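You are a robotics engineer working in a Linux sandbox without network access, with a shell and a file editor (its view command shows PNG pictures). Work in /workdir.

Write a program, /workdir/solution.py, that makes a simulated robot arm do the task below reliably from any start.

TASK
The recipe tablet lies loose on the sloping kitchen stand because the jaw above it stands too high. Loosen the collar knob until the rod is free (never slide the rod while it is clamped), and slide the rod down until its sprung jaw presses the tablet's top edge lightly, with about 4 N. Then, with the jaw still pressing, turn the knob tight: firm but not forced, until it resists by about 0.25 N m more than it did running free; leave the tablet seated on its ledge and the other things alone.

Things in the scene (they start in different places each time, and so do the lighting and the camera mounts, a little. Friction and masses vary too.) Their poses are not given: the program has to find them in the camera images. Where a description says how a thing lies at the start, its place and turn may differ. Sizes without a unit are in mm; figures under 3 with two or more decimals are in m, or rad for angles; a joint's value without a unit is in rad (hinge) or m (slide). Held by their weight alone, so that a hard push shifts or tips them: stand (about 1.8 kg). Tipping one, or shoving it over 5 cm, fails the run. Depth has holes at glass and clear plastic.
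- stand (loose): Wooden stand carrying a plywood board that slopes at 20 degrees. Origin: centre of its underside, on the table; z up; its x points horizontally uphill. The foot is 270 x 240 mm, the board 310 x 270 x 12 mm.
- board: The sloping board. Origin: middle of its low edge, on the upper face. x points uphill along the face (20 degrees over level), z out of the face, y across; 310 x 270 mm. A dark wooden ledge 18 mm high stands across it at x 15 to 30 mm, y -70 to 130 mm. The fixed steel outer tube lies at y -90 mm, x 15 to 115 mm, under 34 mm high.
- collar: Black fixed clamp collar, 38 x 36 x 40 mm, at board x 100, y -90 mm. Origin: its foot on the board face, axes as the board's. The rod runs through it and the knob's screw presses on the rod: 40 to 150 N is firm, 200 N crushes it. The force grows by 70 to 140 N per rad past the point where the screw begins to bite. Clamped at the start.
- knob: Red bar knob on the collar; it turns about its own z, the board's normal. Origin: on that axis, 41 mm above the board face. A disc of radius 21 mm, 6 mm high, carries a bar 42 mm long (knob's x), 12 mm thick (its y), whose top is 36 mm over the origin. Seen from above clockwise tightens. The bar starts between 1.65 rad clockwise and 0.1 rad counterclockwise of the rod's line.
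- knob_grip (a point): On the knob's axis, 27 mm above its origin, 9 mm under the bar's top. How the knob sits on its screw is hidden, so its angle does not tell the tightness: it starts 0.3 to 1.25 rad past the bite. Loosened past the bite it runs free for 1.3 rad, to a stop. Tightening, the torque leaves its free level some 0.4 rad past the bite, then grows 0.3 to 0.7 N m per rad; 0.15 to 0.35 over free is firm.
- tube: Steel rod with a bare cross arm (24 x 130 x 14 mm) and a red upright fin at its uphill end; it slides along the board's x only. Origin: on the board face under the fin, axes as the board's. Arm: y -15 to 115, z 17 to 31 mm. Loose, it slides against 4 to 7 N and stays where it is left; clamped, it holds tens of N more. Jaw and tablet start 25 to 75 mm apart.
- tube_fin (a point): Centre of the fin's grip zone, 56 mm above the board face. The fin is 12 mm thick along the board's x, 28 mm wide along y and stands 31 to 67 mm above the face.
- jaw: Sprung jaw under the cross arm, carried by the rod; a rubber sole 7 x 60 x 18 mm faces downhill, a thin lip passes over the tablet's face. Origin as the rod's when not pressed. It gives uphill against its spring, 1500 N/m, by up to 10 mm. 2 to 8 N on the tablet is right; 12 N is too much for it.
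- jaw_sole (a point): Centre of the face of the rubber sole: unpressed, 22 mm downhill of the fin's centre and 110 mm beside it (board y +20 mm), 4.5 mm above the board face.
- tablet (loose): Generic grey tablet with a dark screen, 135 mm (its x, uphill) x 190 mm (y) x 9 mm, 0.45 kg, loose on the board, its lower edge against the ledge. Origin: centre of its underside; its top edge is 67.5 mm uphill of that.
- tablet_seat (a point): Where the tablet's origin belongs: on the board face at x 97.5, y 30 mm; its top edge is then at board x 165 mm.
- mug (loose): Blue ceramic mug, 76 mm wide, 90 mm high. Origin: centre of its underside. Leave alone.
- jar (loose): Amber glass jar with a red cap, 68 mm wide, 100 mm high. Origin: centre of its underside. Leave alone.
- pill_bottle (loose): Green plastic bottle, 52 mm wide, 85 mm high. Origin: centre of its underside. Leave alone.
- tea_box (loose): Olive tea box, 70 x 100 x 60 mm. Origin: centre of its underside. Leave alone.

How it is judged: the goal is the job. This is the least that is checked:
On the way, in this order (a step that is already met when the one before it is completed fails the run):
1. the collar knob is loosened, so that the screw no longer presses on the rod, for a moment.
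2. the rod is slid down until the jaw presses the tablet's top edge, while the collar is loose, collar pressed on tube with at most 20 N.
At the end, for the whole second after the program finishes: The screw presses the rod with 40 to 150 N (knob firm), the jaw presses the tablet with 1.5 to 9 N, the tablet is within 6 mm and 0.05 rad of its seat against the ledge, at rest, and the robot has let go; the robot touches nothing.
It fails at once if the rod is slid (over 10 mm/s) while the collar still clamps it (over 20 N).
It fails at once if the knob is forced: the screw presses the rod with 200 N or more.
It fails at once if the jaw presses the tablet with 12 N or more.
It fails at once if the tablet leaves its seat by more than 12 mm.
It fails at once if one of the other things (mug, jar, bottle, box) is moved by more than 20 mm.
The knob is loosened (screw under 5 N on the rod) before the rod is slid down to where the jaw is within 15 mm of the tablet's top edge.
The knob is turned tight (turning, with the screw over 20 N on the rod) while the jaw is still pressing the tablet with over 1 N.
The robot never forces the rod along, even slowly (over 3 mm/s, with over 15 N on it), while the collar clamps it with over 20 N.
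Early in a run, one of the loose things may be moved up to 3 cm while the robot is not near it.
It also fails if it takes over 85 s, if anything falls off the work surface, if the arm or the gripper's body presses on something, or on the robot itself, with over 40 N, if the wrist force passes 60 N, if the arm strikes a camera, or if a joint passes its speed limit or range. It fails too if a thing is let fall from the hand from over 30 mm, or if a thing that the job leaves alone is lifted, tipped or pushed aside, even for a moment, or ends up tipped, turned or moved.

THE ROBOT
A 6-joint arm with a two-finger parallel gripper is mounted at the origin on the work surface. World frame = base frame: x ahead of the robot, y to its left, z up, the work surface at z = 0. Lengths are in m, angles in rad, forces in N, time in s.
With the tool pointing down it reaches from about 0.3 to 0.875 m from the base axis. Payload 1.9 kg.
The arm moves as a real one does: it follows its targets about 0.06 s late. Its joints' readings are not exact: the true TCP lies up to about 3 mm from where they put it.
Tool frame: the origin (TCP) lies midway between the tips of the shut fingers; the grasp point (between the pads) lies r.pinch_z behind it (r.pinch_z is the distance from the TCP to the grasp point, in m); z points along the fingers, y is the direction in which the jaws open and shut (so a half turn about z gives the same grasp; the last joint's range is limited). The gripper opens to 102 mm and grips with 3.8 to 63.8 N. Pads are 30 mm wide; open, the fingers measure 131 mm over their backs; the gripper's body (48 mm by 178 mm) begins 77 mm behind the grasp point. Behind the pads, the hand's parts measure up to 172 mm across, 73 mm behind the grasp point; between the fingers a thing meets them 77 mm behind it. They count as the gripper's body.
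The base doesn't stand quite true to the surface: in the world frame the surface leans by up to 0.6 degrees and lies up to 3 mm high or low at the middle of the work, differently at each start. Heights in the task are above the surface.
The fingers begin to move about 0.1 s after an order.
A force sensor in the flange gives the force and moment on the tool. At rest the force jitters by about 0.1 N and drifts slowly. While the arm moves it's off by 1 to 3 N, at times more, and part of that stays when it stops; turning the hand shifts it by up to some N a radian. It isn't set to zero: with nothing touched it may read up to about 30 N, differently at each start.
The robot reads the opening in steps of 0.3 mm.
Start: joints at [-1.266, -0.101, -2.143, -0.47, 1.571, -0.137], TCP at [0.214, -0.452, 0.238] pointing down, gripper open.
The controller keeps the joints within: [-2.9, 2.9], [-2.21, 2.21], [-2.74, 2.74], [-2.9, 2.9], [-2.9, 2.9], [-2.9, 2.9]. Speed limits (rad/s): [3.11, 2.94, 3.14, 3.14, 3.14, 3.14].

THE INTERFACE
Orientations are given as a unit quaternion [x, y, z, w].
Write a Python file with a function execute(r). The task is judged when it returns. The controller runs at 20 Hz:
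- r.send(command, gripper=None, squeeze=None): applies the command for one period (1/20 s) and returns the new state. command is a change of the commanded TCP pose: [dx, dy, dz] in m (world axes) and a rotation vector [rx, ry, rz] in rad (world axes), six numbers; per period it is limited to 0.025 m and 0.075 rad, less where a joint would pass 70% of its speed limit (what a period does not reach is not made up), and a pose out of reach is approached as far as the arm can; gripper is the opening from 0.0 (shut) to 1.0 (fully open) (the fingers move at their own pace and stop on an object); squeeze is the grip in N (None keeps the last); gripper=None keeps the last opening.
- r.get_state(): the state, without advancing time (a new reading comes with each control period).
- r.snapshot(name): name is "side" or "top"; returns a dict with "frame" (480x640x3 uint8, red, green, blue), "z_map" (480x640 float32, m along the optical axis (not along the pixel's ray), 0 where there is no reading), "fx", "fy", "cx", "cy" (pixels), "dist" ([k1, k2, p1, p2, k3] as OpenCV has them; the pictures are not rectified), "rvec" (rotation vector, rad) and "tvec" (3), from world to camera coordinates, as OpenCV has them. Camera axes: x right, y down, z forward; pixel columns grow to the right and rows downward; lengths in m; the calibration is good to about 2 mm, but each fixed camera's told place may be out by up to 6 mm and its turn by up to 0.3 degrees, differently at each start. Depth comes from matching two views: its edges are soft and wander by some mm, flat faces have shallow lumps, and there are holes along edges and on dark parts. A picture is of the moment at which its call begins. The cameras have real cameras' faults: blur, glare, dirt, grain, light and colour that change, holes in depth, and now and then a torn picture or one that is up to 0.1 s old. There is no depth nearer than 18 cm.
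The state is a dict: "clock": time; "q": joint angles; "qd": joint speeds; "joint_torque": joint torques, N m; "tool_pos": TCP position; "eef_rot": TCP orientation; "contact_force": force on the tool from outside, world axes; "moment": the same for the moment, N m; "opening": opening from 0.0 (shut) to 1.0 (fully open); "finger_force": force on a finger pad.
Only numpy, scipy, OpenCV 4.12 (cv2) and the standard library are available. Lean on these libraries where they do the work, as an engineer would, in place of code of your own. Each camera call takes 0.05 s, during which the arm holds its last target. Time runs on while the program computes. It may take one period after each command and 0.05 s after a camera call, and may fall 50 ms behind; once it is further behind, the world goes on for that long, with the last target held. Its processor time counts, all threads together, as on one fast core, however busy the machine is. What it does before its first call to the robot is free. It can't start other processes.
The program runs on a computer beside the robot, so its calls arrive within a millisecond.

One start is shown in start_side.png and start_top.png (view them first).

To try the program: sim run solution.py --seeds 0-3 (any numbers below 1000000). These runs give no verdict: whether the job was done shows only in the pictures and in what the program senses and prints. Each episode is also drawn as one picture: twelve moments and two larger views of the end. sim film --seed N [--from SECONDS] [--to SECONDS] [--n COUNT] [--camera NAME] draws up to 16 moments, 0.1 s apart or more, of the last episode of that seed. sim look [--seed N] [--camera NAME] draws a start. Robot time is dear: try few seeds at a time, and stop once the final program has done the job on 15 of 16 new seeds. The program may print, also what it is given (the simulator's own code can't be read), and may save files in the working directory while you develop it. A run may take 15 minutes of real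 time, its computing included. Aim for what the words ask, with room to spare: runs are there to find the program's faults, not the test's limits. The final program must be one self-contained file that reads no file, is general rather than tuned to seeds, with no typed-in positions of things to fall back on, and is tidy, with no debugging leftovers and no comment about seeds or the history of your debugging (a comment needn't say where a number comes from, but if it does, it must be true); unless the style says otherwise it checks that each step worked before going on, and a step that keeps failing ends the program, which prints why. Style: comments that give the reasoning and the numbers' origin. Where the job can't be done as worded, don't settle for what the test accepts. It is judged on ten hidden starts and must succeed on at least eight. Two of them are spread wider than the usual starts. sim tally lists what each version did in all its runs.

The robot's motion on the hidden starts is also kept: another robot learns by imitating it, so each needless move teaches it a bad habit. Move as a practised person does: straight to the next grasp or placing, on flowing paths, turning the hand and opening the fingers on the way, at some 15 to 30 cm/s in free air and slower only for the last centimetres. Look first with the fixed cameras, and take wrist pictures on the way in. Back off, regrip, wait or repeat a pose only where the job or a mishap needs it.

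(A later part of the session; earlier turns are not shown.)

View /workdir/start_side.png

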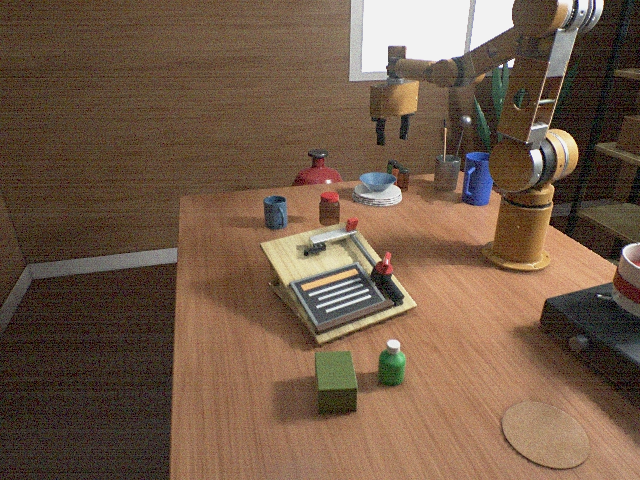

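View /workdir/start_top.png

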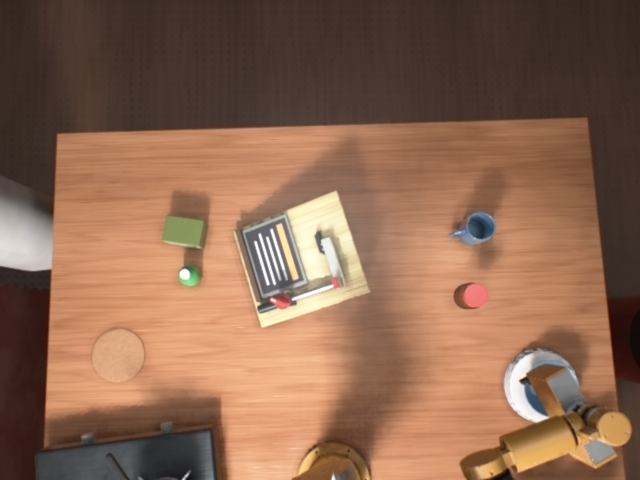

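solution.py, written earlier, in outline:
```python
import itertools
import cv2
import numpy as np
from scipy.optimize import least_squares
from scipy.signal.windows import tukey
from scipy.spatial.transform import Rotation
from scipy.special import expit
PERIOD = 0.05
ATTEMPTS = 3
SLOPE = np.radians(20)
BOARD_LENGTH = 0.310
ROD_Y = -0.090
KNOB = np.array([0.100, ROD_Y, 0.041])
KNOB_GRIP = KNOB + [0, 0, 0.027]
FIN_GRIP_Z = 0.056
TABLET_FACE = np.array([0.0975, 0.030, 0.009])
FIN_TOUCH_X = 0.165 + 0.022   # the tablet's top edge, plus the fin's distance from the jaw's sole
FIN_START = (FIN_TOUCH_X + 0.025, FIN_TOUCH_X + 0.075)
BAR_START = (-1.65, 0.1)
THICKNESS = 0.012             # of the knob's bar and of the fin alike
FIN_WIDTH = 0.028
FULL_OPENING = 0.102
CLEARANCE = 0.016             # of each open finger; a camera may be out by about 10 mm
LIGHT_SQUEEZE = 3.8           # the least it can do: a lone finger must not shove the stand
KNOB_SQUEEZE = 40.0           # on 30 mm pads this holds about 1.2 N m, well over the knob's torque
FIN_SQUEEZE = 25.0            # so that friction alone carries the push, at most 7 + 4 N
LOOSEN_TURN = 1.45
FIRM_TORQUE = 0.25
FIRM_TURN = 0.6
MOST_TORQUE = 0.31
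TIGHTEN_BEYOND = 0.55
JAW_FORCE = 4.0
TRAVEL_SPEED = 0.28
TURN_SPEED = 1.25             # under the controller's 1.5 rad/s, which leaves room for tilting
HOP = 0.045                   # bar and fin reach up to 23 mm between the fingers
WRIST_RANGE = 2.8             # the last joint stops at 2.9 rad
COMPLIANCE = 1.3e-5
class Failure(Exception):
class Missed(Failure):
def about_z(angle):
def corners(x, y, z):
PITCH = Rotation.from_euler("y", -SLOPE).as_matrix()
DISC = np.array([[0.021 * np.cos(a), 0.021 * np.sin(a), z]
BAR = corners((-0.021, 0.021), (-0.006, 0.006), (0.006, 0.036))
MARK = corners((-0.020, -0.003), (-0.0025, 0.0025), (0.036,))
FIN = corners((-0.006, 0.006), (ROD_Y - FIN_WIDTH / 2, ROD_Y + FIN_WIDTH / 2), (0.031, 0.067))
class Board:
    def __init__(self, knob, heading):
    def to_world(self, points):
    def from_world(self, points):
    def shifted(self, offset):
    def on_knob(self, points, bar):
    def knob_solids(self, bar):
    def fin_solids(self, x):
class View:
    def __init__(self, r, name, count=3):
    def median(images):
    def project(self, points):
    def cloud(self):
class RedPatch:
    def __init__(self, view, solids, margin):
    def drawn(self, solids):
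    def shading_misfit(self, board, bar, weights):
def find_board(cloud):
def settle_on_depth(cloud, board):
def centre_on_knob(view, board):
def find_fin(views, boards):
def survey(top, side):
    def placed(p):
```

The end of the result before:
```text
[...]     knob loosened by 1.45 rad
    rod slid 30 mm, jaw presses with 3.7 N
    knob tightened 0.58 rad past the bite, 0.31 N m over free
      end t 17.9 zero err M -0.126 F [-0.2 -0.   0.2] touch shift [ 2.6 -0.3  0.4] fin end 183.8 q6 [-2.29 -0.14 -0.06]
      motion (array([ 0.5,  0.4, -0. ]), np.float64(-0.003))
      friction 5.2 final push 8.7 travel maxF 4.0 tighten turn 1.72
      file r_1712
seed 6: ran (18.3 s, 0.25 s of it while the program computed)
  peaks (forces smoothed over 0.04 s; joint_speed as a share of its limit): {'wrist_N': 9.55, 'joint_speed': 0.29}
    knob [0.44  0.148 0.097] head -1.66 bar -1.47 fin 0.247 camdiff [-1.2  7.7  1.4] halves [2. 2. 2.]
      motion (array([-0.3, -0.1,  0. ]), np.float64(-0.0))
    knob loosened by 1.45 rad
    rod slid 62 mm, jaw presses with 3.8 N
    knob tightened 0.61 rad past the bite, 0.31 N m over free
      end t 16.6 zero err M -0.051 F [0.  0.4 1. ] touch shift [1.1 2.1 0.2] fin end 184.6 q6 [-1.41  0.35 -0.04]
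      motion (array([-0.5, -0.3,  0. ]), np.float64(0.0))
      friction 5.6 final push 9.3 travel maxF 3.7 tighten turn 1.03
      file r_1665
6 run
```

```bash
cd /workdir; python3 plot.py data/r_1712.pkl pics/p0.png; cat > an2.py <<'E'
import pickle,glob,cv2
from solution import *
np.set_printoptions(precision=3,suppress=True,linewidth=200)
ims=[]
for fn in ['data/r_1712.pkl','data/r_1665.pkl','data/r_1862.pkl','data/r_1517.pkl']:
    d=pickle.load(open(fn,'rb')); L=d['log']; b=Board(d['knob'],d['heading'])
    im=np.full((450,1500,3),255,'u1'); m0=L[-1]['raw'][3:]@b.normal
    for m in np.arange(-.3,.4,.1): cv2.line(im,(0,int(250-m*600)),(1500,int(250-m*600)),(220,)*3)
    for l in L:
        z=Rotation.from_quat(l['eef_rot']).apply([0,0,-1]); x=Rotation.from_quat(l['eef_rot']).apply([1,0,0])@b.axes
        c={'travel':(200,0,0) if z@b.normal>.999 else (200,200,0),'rise':(200,0,200),'tighten':(0,0,200),'loosen':(0,150,0)}.get(l['tag'])
        if c: cv2.circle(im,(int((np.arctan2(x[1],x[0])%(2*np.pi))*300),int(250-(l['raw'][3:]@z-m0)*600)),2,c,-1)
    ims.append(im)
cv2.imwrite('pics/p1.png',np.vstack(ims))
E
python3 an2.py
```

View /workdir/pics/p0.png

View /workdir/pics/p1.png

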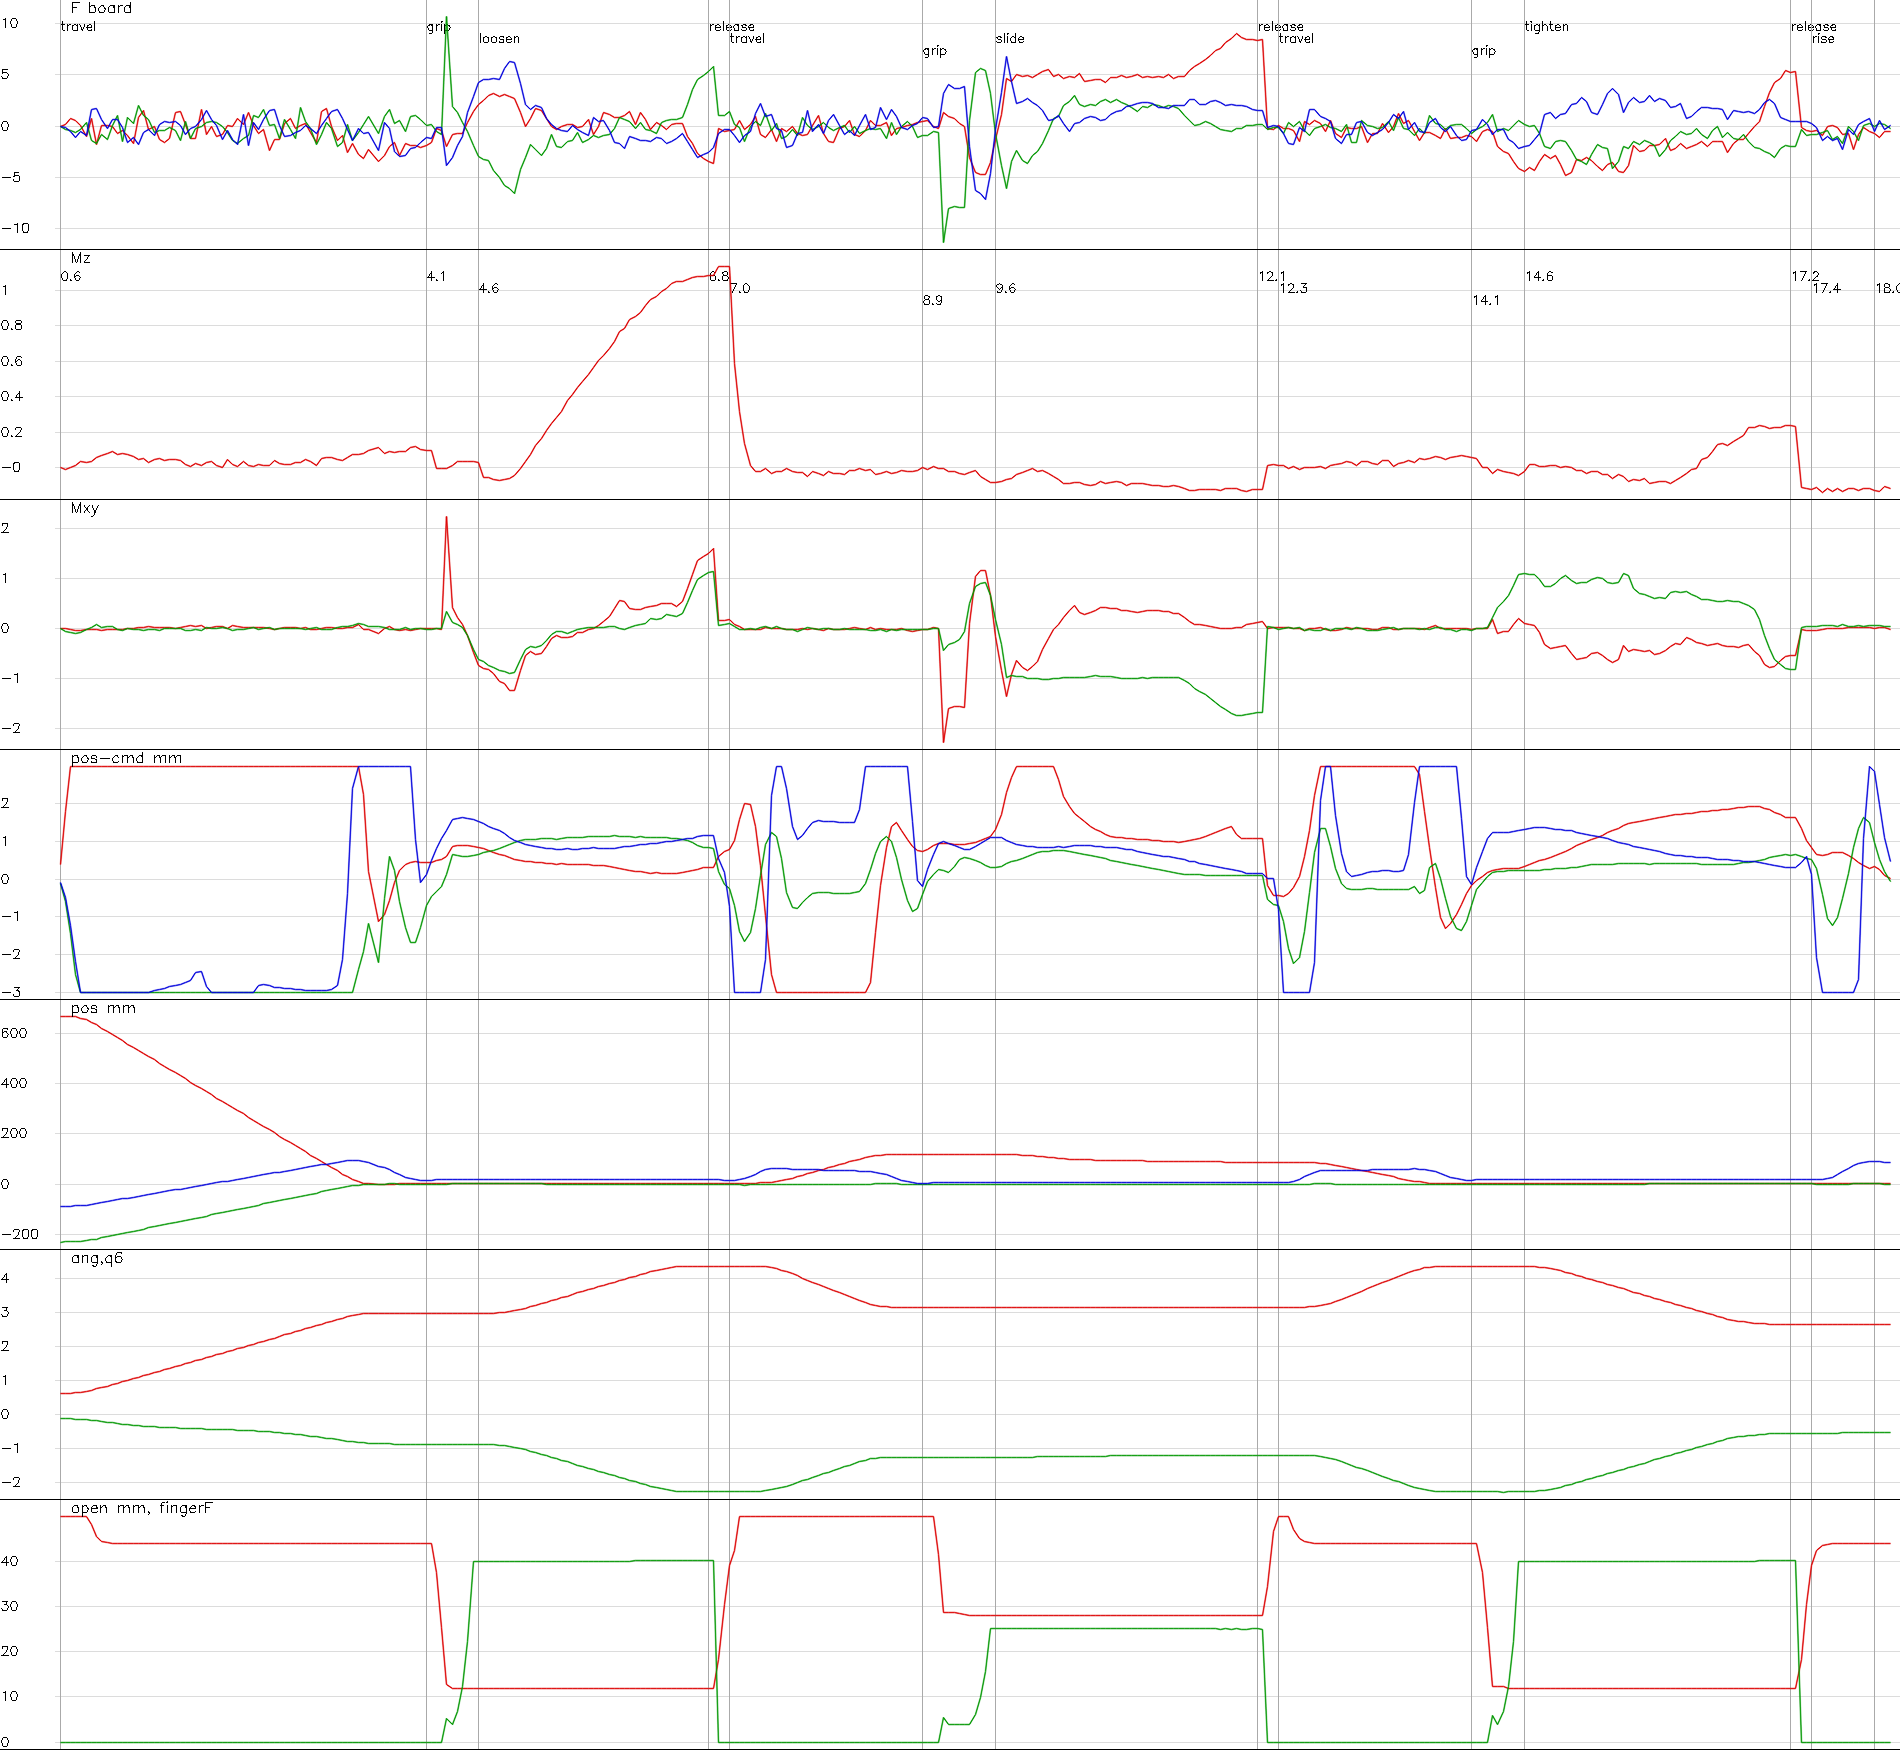

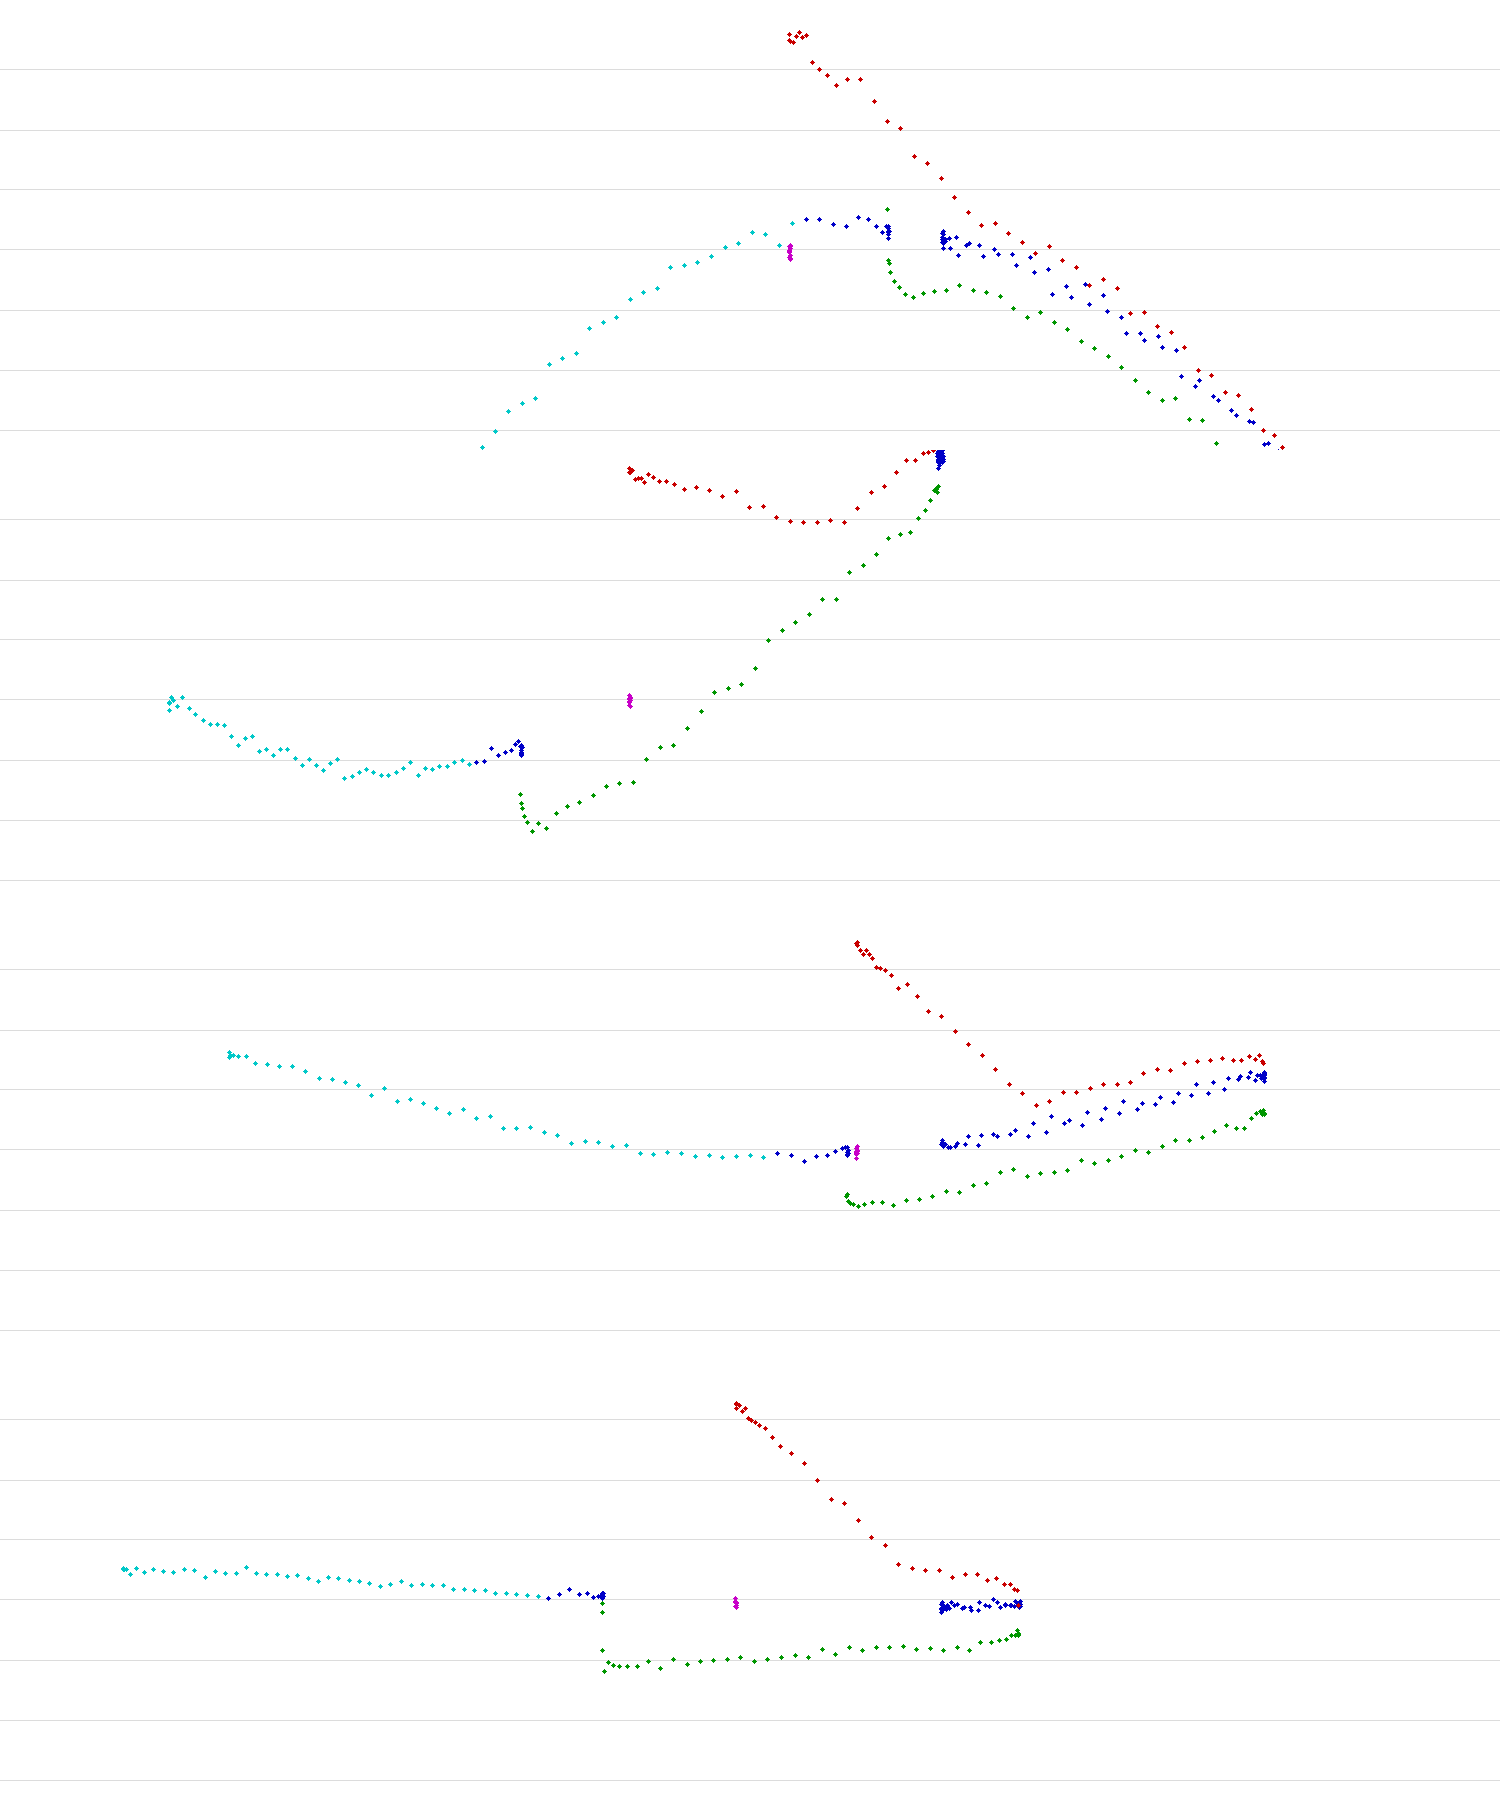

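```bash
cd /workdir; cat > an3.py <<'E'
import pickle,glob,cv2
from solution import *
np.set_printoptions(precision=3,suppress=True,linewidth=200)
def sk(v): return np.array([[0,-v[2],v[1]],[v[2],0,-v[0]],[-v[1],v[0],0]])
I=np.eye(3)
for fn in sorted(glob.glob('data/r_*.pkl')):
    d=pickle.load(open(fn,'rb')); b=Board(d['knob'],d['heading'])
    L=[l for l in d['log'] if l['tag'] in('travel','rise','')]
    R=Rotation.from_quat([l['eef_rot'] for l in L]).as_matrix(); raw=np.array([l['raw'] for l in L]); q=np.array([l['q'] for l in L])
    print(fn)
    for name,f in dict(cur=lambda r,q:np.c_[I,r,sk([0,0,1])@r],
        toolAg=lambda r,q:np.c_[r,r@np.kron(I,r[2])],
        wtoolAg=lambda r,q:np.c_[I,r,r@np.kron(I,r[2])],
        q6=lambda r,q:np.c_[I,r,sk([0,0,1])@r,r[:,2]*q[5]],
        sinq6=lambda r,q:np.c_[I,r,sk([0,0,1])@r,r[:,2]*np.sin(q[5]),r[:,2]*np.cos(q[5])],
        vecR=lambda r,q:np.c_[I,np.kron(I,r.ravel())]).items():
        A=np.array([f(r,x) for r,x in zip(R,q)]); o=''
        for Y in(raw[:,3:],raw[:,:3]):
            w=np.linalg.lstsq(A.reshape(-1,A.shape[2]),Y.ravel(),rcond=1e-3)[0]; o+=str(((Y-A@w)@b.axes).std(0))
            if Y is not None and name in('toolAg','cur') and len(o)<25: o+=str(w)
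        print('  ',name,o)
E
python3 an3.py
```

```text
data/r_1262.pkl
   cur [0.019 0.037 0.012][-0.092  0.034  0.154 -0.169 -0.25   0.18  -0.186  0.226  1.094][0.854 0.727 1.173]
   toolAg [0.022 0.036 0.01 ][ 1.26  -0.199 -0.317  0.037  0.909  1.28  -0.759 -0.119 -0.165  0.194  0.188 -0.341][1.109 0.937 1.178]
   wtoolAg [0.018 0.032 0.012][0.808 0.721 1.146]
   q6 [0.019 0.037 0.01 ][0.86  0.733 1.154]
   sinq6 [0.019 0.037 0.008][0.848 0.734 1.133]
   vecR [0.016 0.03  0.005][0.783 0.709 0.873]
data/r_1517.pkl
   cur [0.016 0.036 0.006][-0.047 -0.041  0.075  0.117 -0.03   0.047 -0.025 -0.1    1.032][0.844 0.751 1.098]
   toolAg [0.017 0.034 0.005][ 0.068  0.927  0.752  0.175  0.89   0.051 -0.594 -0.008  0.891 -0.018 -0.016  0.783][0.915 0.826 1.088]
   wtoolAg [0.016 0.032 0.006][0.775 0.748 1.102]
   q6 [0.016 0.036 0.004][0.841 0.756 1.092]
   sinq6 [0.016 0.036 0.004][0.844 0.754 1.089]
   vecR [0.013 0.031 0.004][0.77  0.727 0.867]
data/r_1665.pkl
   cur [0.016 0.038 0.021][ 0.294  0.197 -0.106 -0.892 -0.871  0.342 -0.726  0.885  0.918][0.859 0.767 1.026]
   toolAg [0.03  0.041 0.014][ 3.193  6.215 -5.643  0.013  1.211  3.194 -1.306 -0.974  6.658  0.124  1.317 -6.109][1.027 1.193 1.034]
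   wtoolAg [0.016 0.037 0.013][0.847 0.747 1.025]
   q6 [0.016 0.038 0.02 ][0.859 0.768 1.025]
   sinq6 [0.016 0.038 0.014][0.859 0.77  1.016]
   vecR [0.014 0.036 0.009][0.845 0.736 0.877]
data/r_1712.pkl
   cur [0.033 0.034 0.13 ][-0.934 -0.143  0.193 -2.12   0.314  0.12   0.306  1.989  1.481][0.769 0.728 0.909]
   toolAg [0.093 0.111 0.115][ -0.078 -17.911 -10.021   0.079  -1.546   0.464  -0.32    0.03  -18.538   0.327  -0.943 -10.146][1.909 1.857 0.926]
   wtoolAg [0.028 0.029 0.1  ][0.741 0.717 0.907]
   q6 [0.021 0.029 0.038][0.769 0.729 0.909]
   sinq6 [0.022 0.03  0.038][0.768 0.729 0.907]
   vecR [0.019 0.027 0.01 ][0.715 0.709 0.763]
data/r_1862.pkl
   cur [0.017 0.026 0.028][ 0.011  0.306 -0.135  0.424 -0.122 -0.125 -0.182 -0.519  1.164][0.773 0.743 1.009]
   toolAg [0.033 0.039 0.013][ 8.639  2.689  1.725 -0.064  1.362  8.946 -0.943 -0.977  2.81  -0.035  0.327  1.781][1.058 1.16  1.041]
   wtoolAg [0.016 0.024 0.017][0.765 0.743 1.01 ]
   q6 [0.016 0.026 0.012][0.772 0.743 1.009]
   sinq6 [0.016 0.026 0.013][0.773 0.742 1.004]
   vecR [0.014 0.023 0.005][0.738 0.715 0.855]
data/r_1863.pkl
   cur [0.016 0.036 0.016][ 0.001 -0.005 -0.013  0.182 -0.046 -0.045 -0.058  0.061  0.88 ][0.91  0.633 0.935]
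   toolAg [0.015 0.036 0.006][ 0.216  0.066  0.722 -0.008  0.866 -0.027 -0.894 -0.002  0.061  0.088  0.042  0.789][0.935 0.699 0.934]
   wtoolAg [0.015 0.035 0.007][0.891 0.63  0.931]
   q6 [0.016 0.036 0.016][0.909 0.634 0.933]
   sinq6 [0.016 0.036 0.008][0.903 0.638 0.902]
   vecR [0.012 0.033 0.006][0.887 0.612 0.73 ]
data/r_1905.pkl
   cur [0.014 0.037 0.005][ 0.143 -0.133  0.037  0.324 -0.212 -0.053  0.003 -0.365  1.648][0.797 0.634 0.864]
   toolAg [0.018 0.037 0.005][-1.87   1.024  0.462  0.232  2.148 -1.967 -2.191  0.258  1.32  -0.357 -0.005  0.553][0.788 0.728 0.859]
   wtoolAg [0.014 0.036 0.005][0.787 0.631 0.862]
   q6 [0.014 0.037 0.005][0.796 0.634 0.86 ]
   sinq6 [0.014 0.037 0.004][0.794 0.634 0.859]
   vecR [0.012 0.036 0.004][0.789 0.626 0.741]
```

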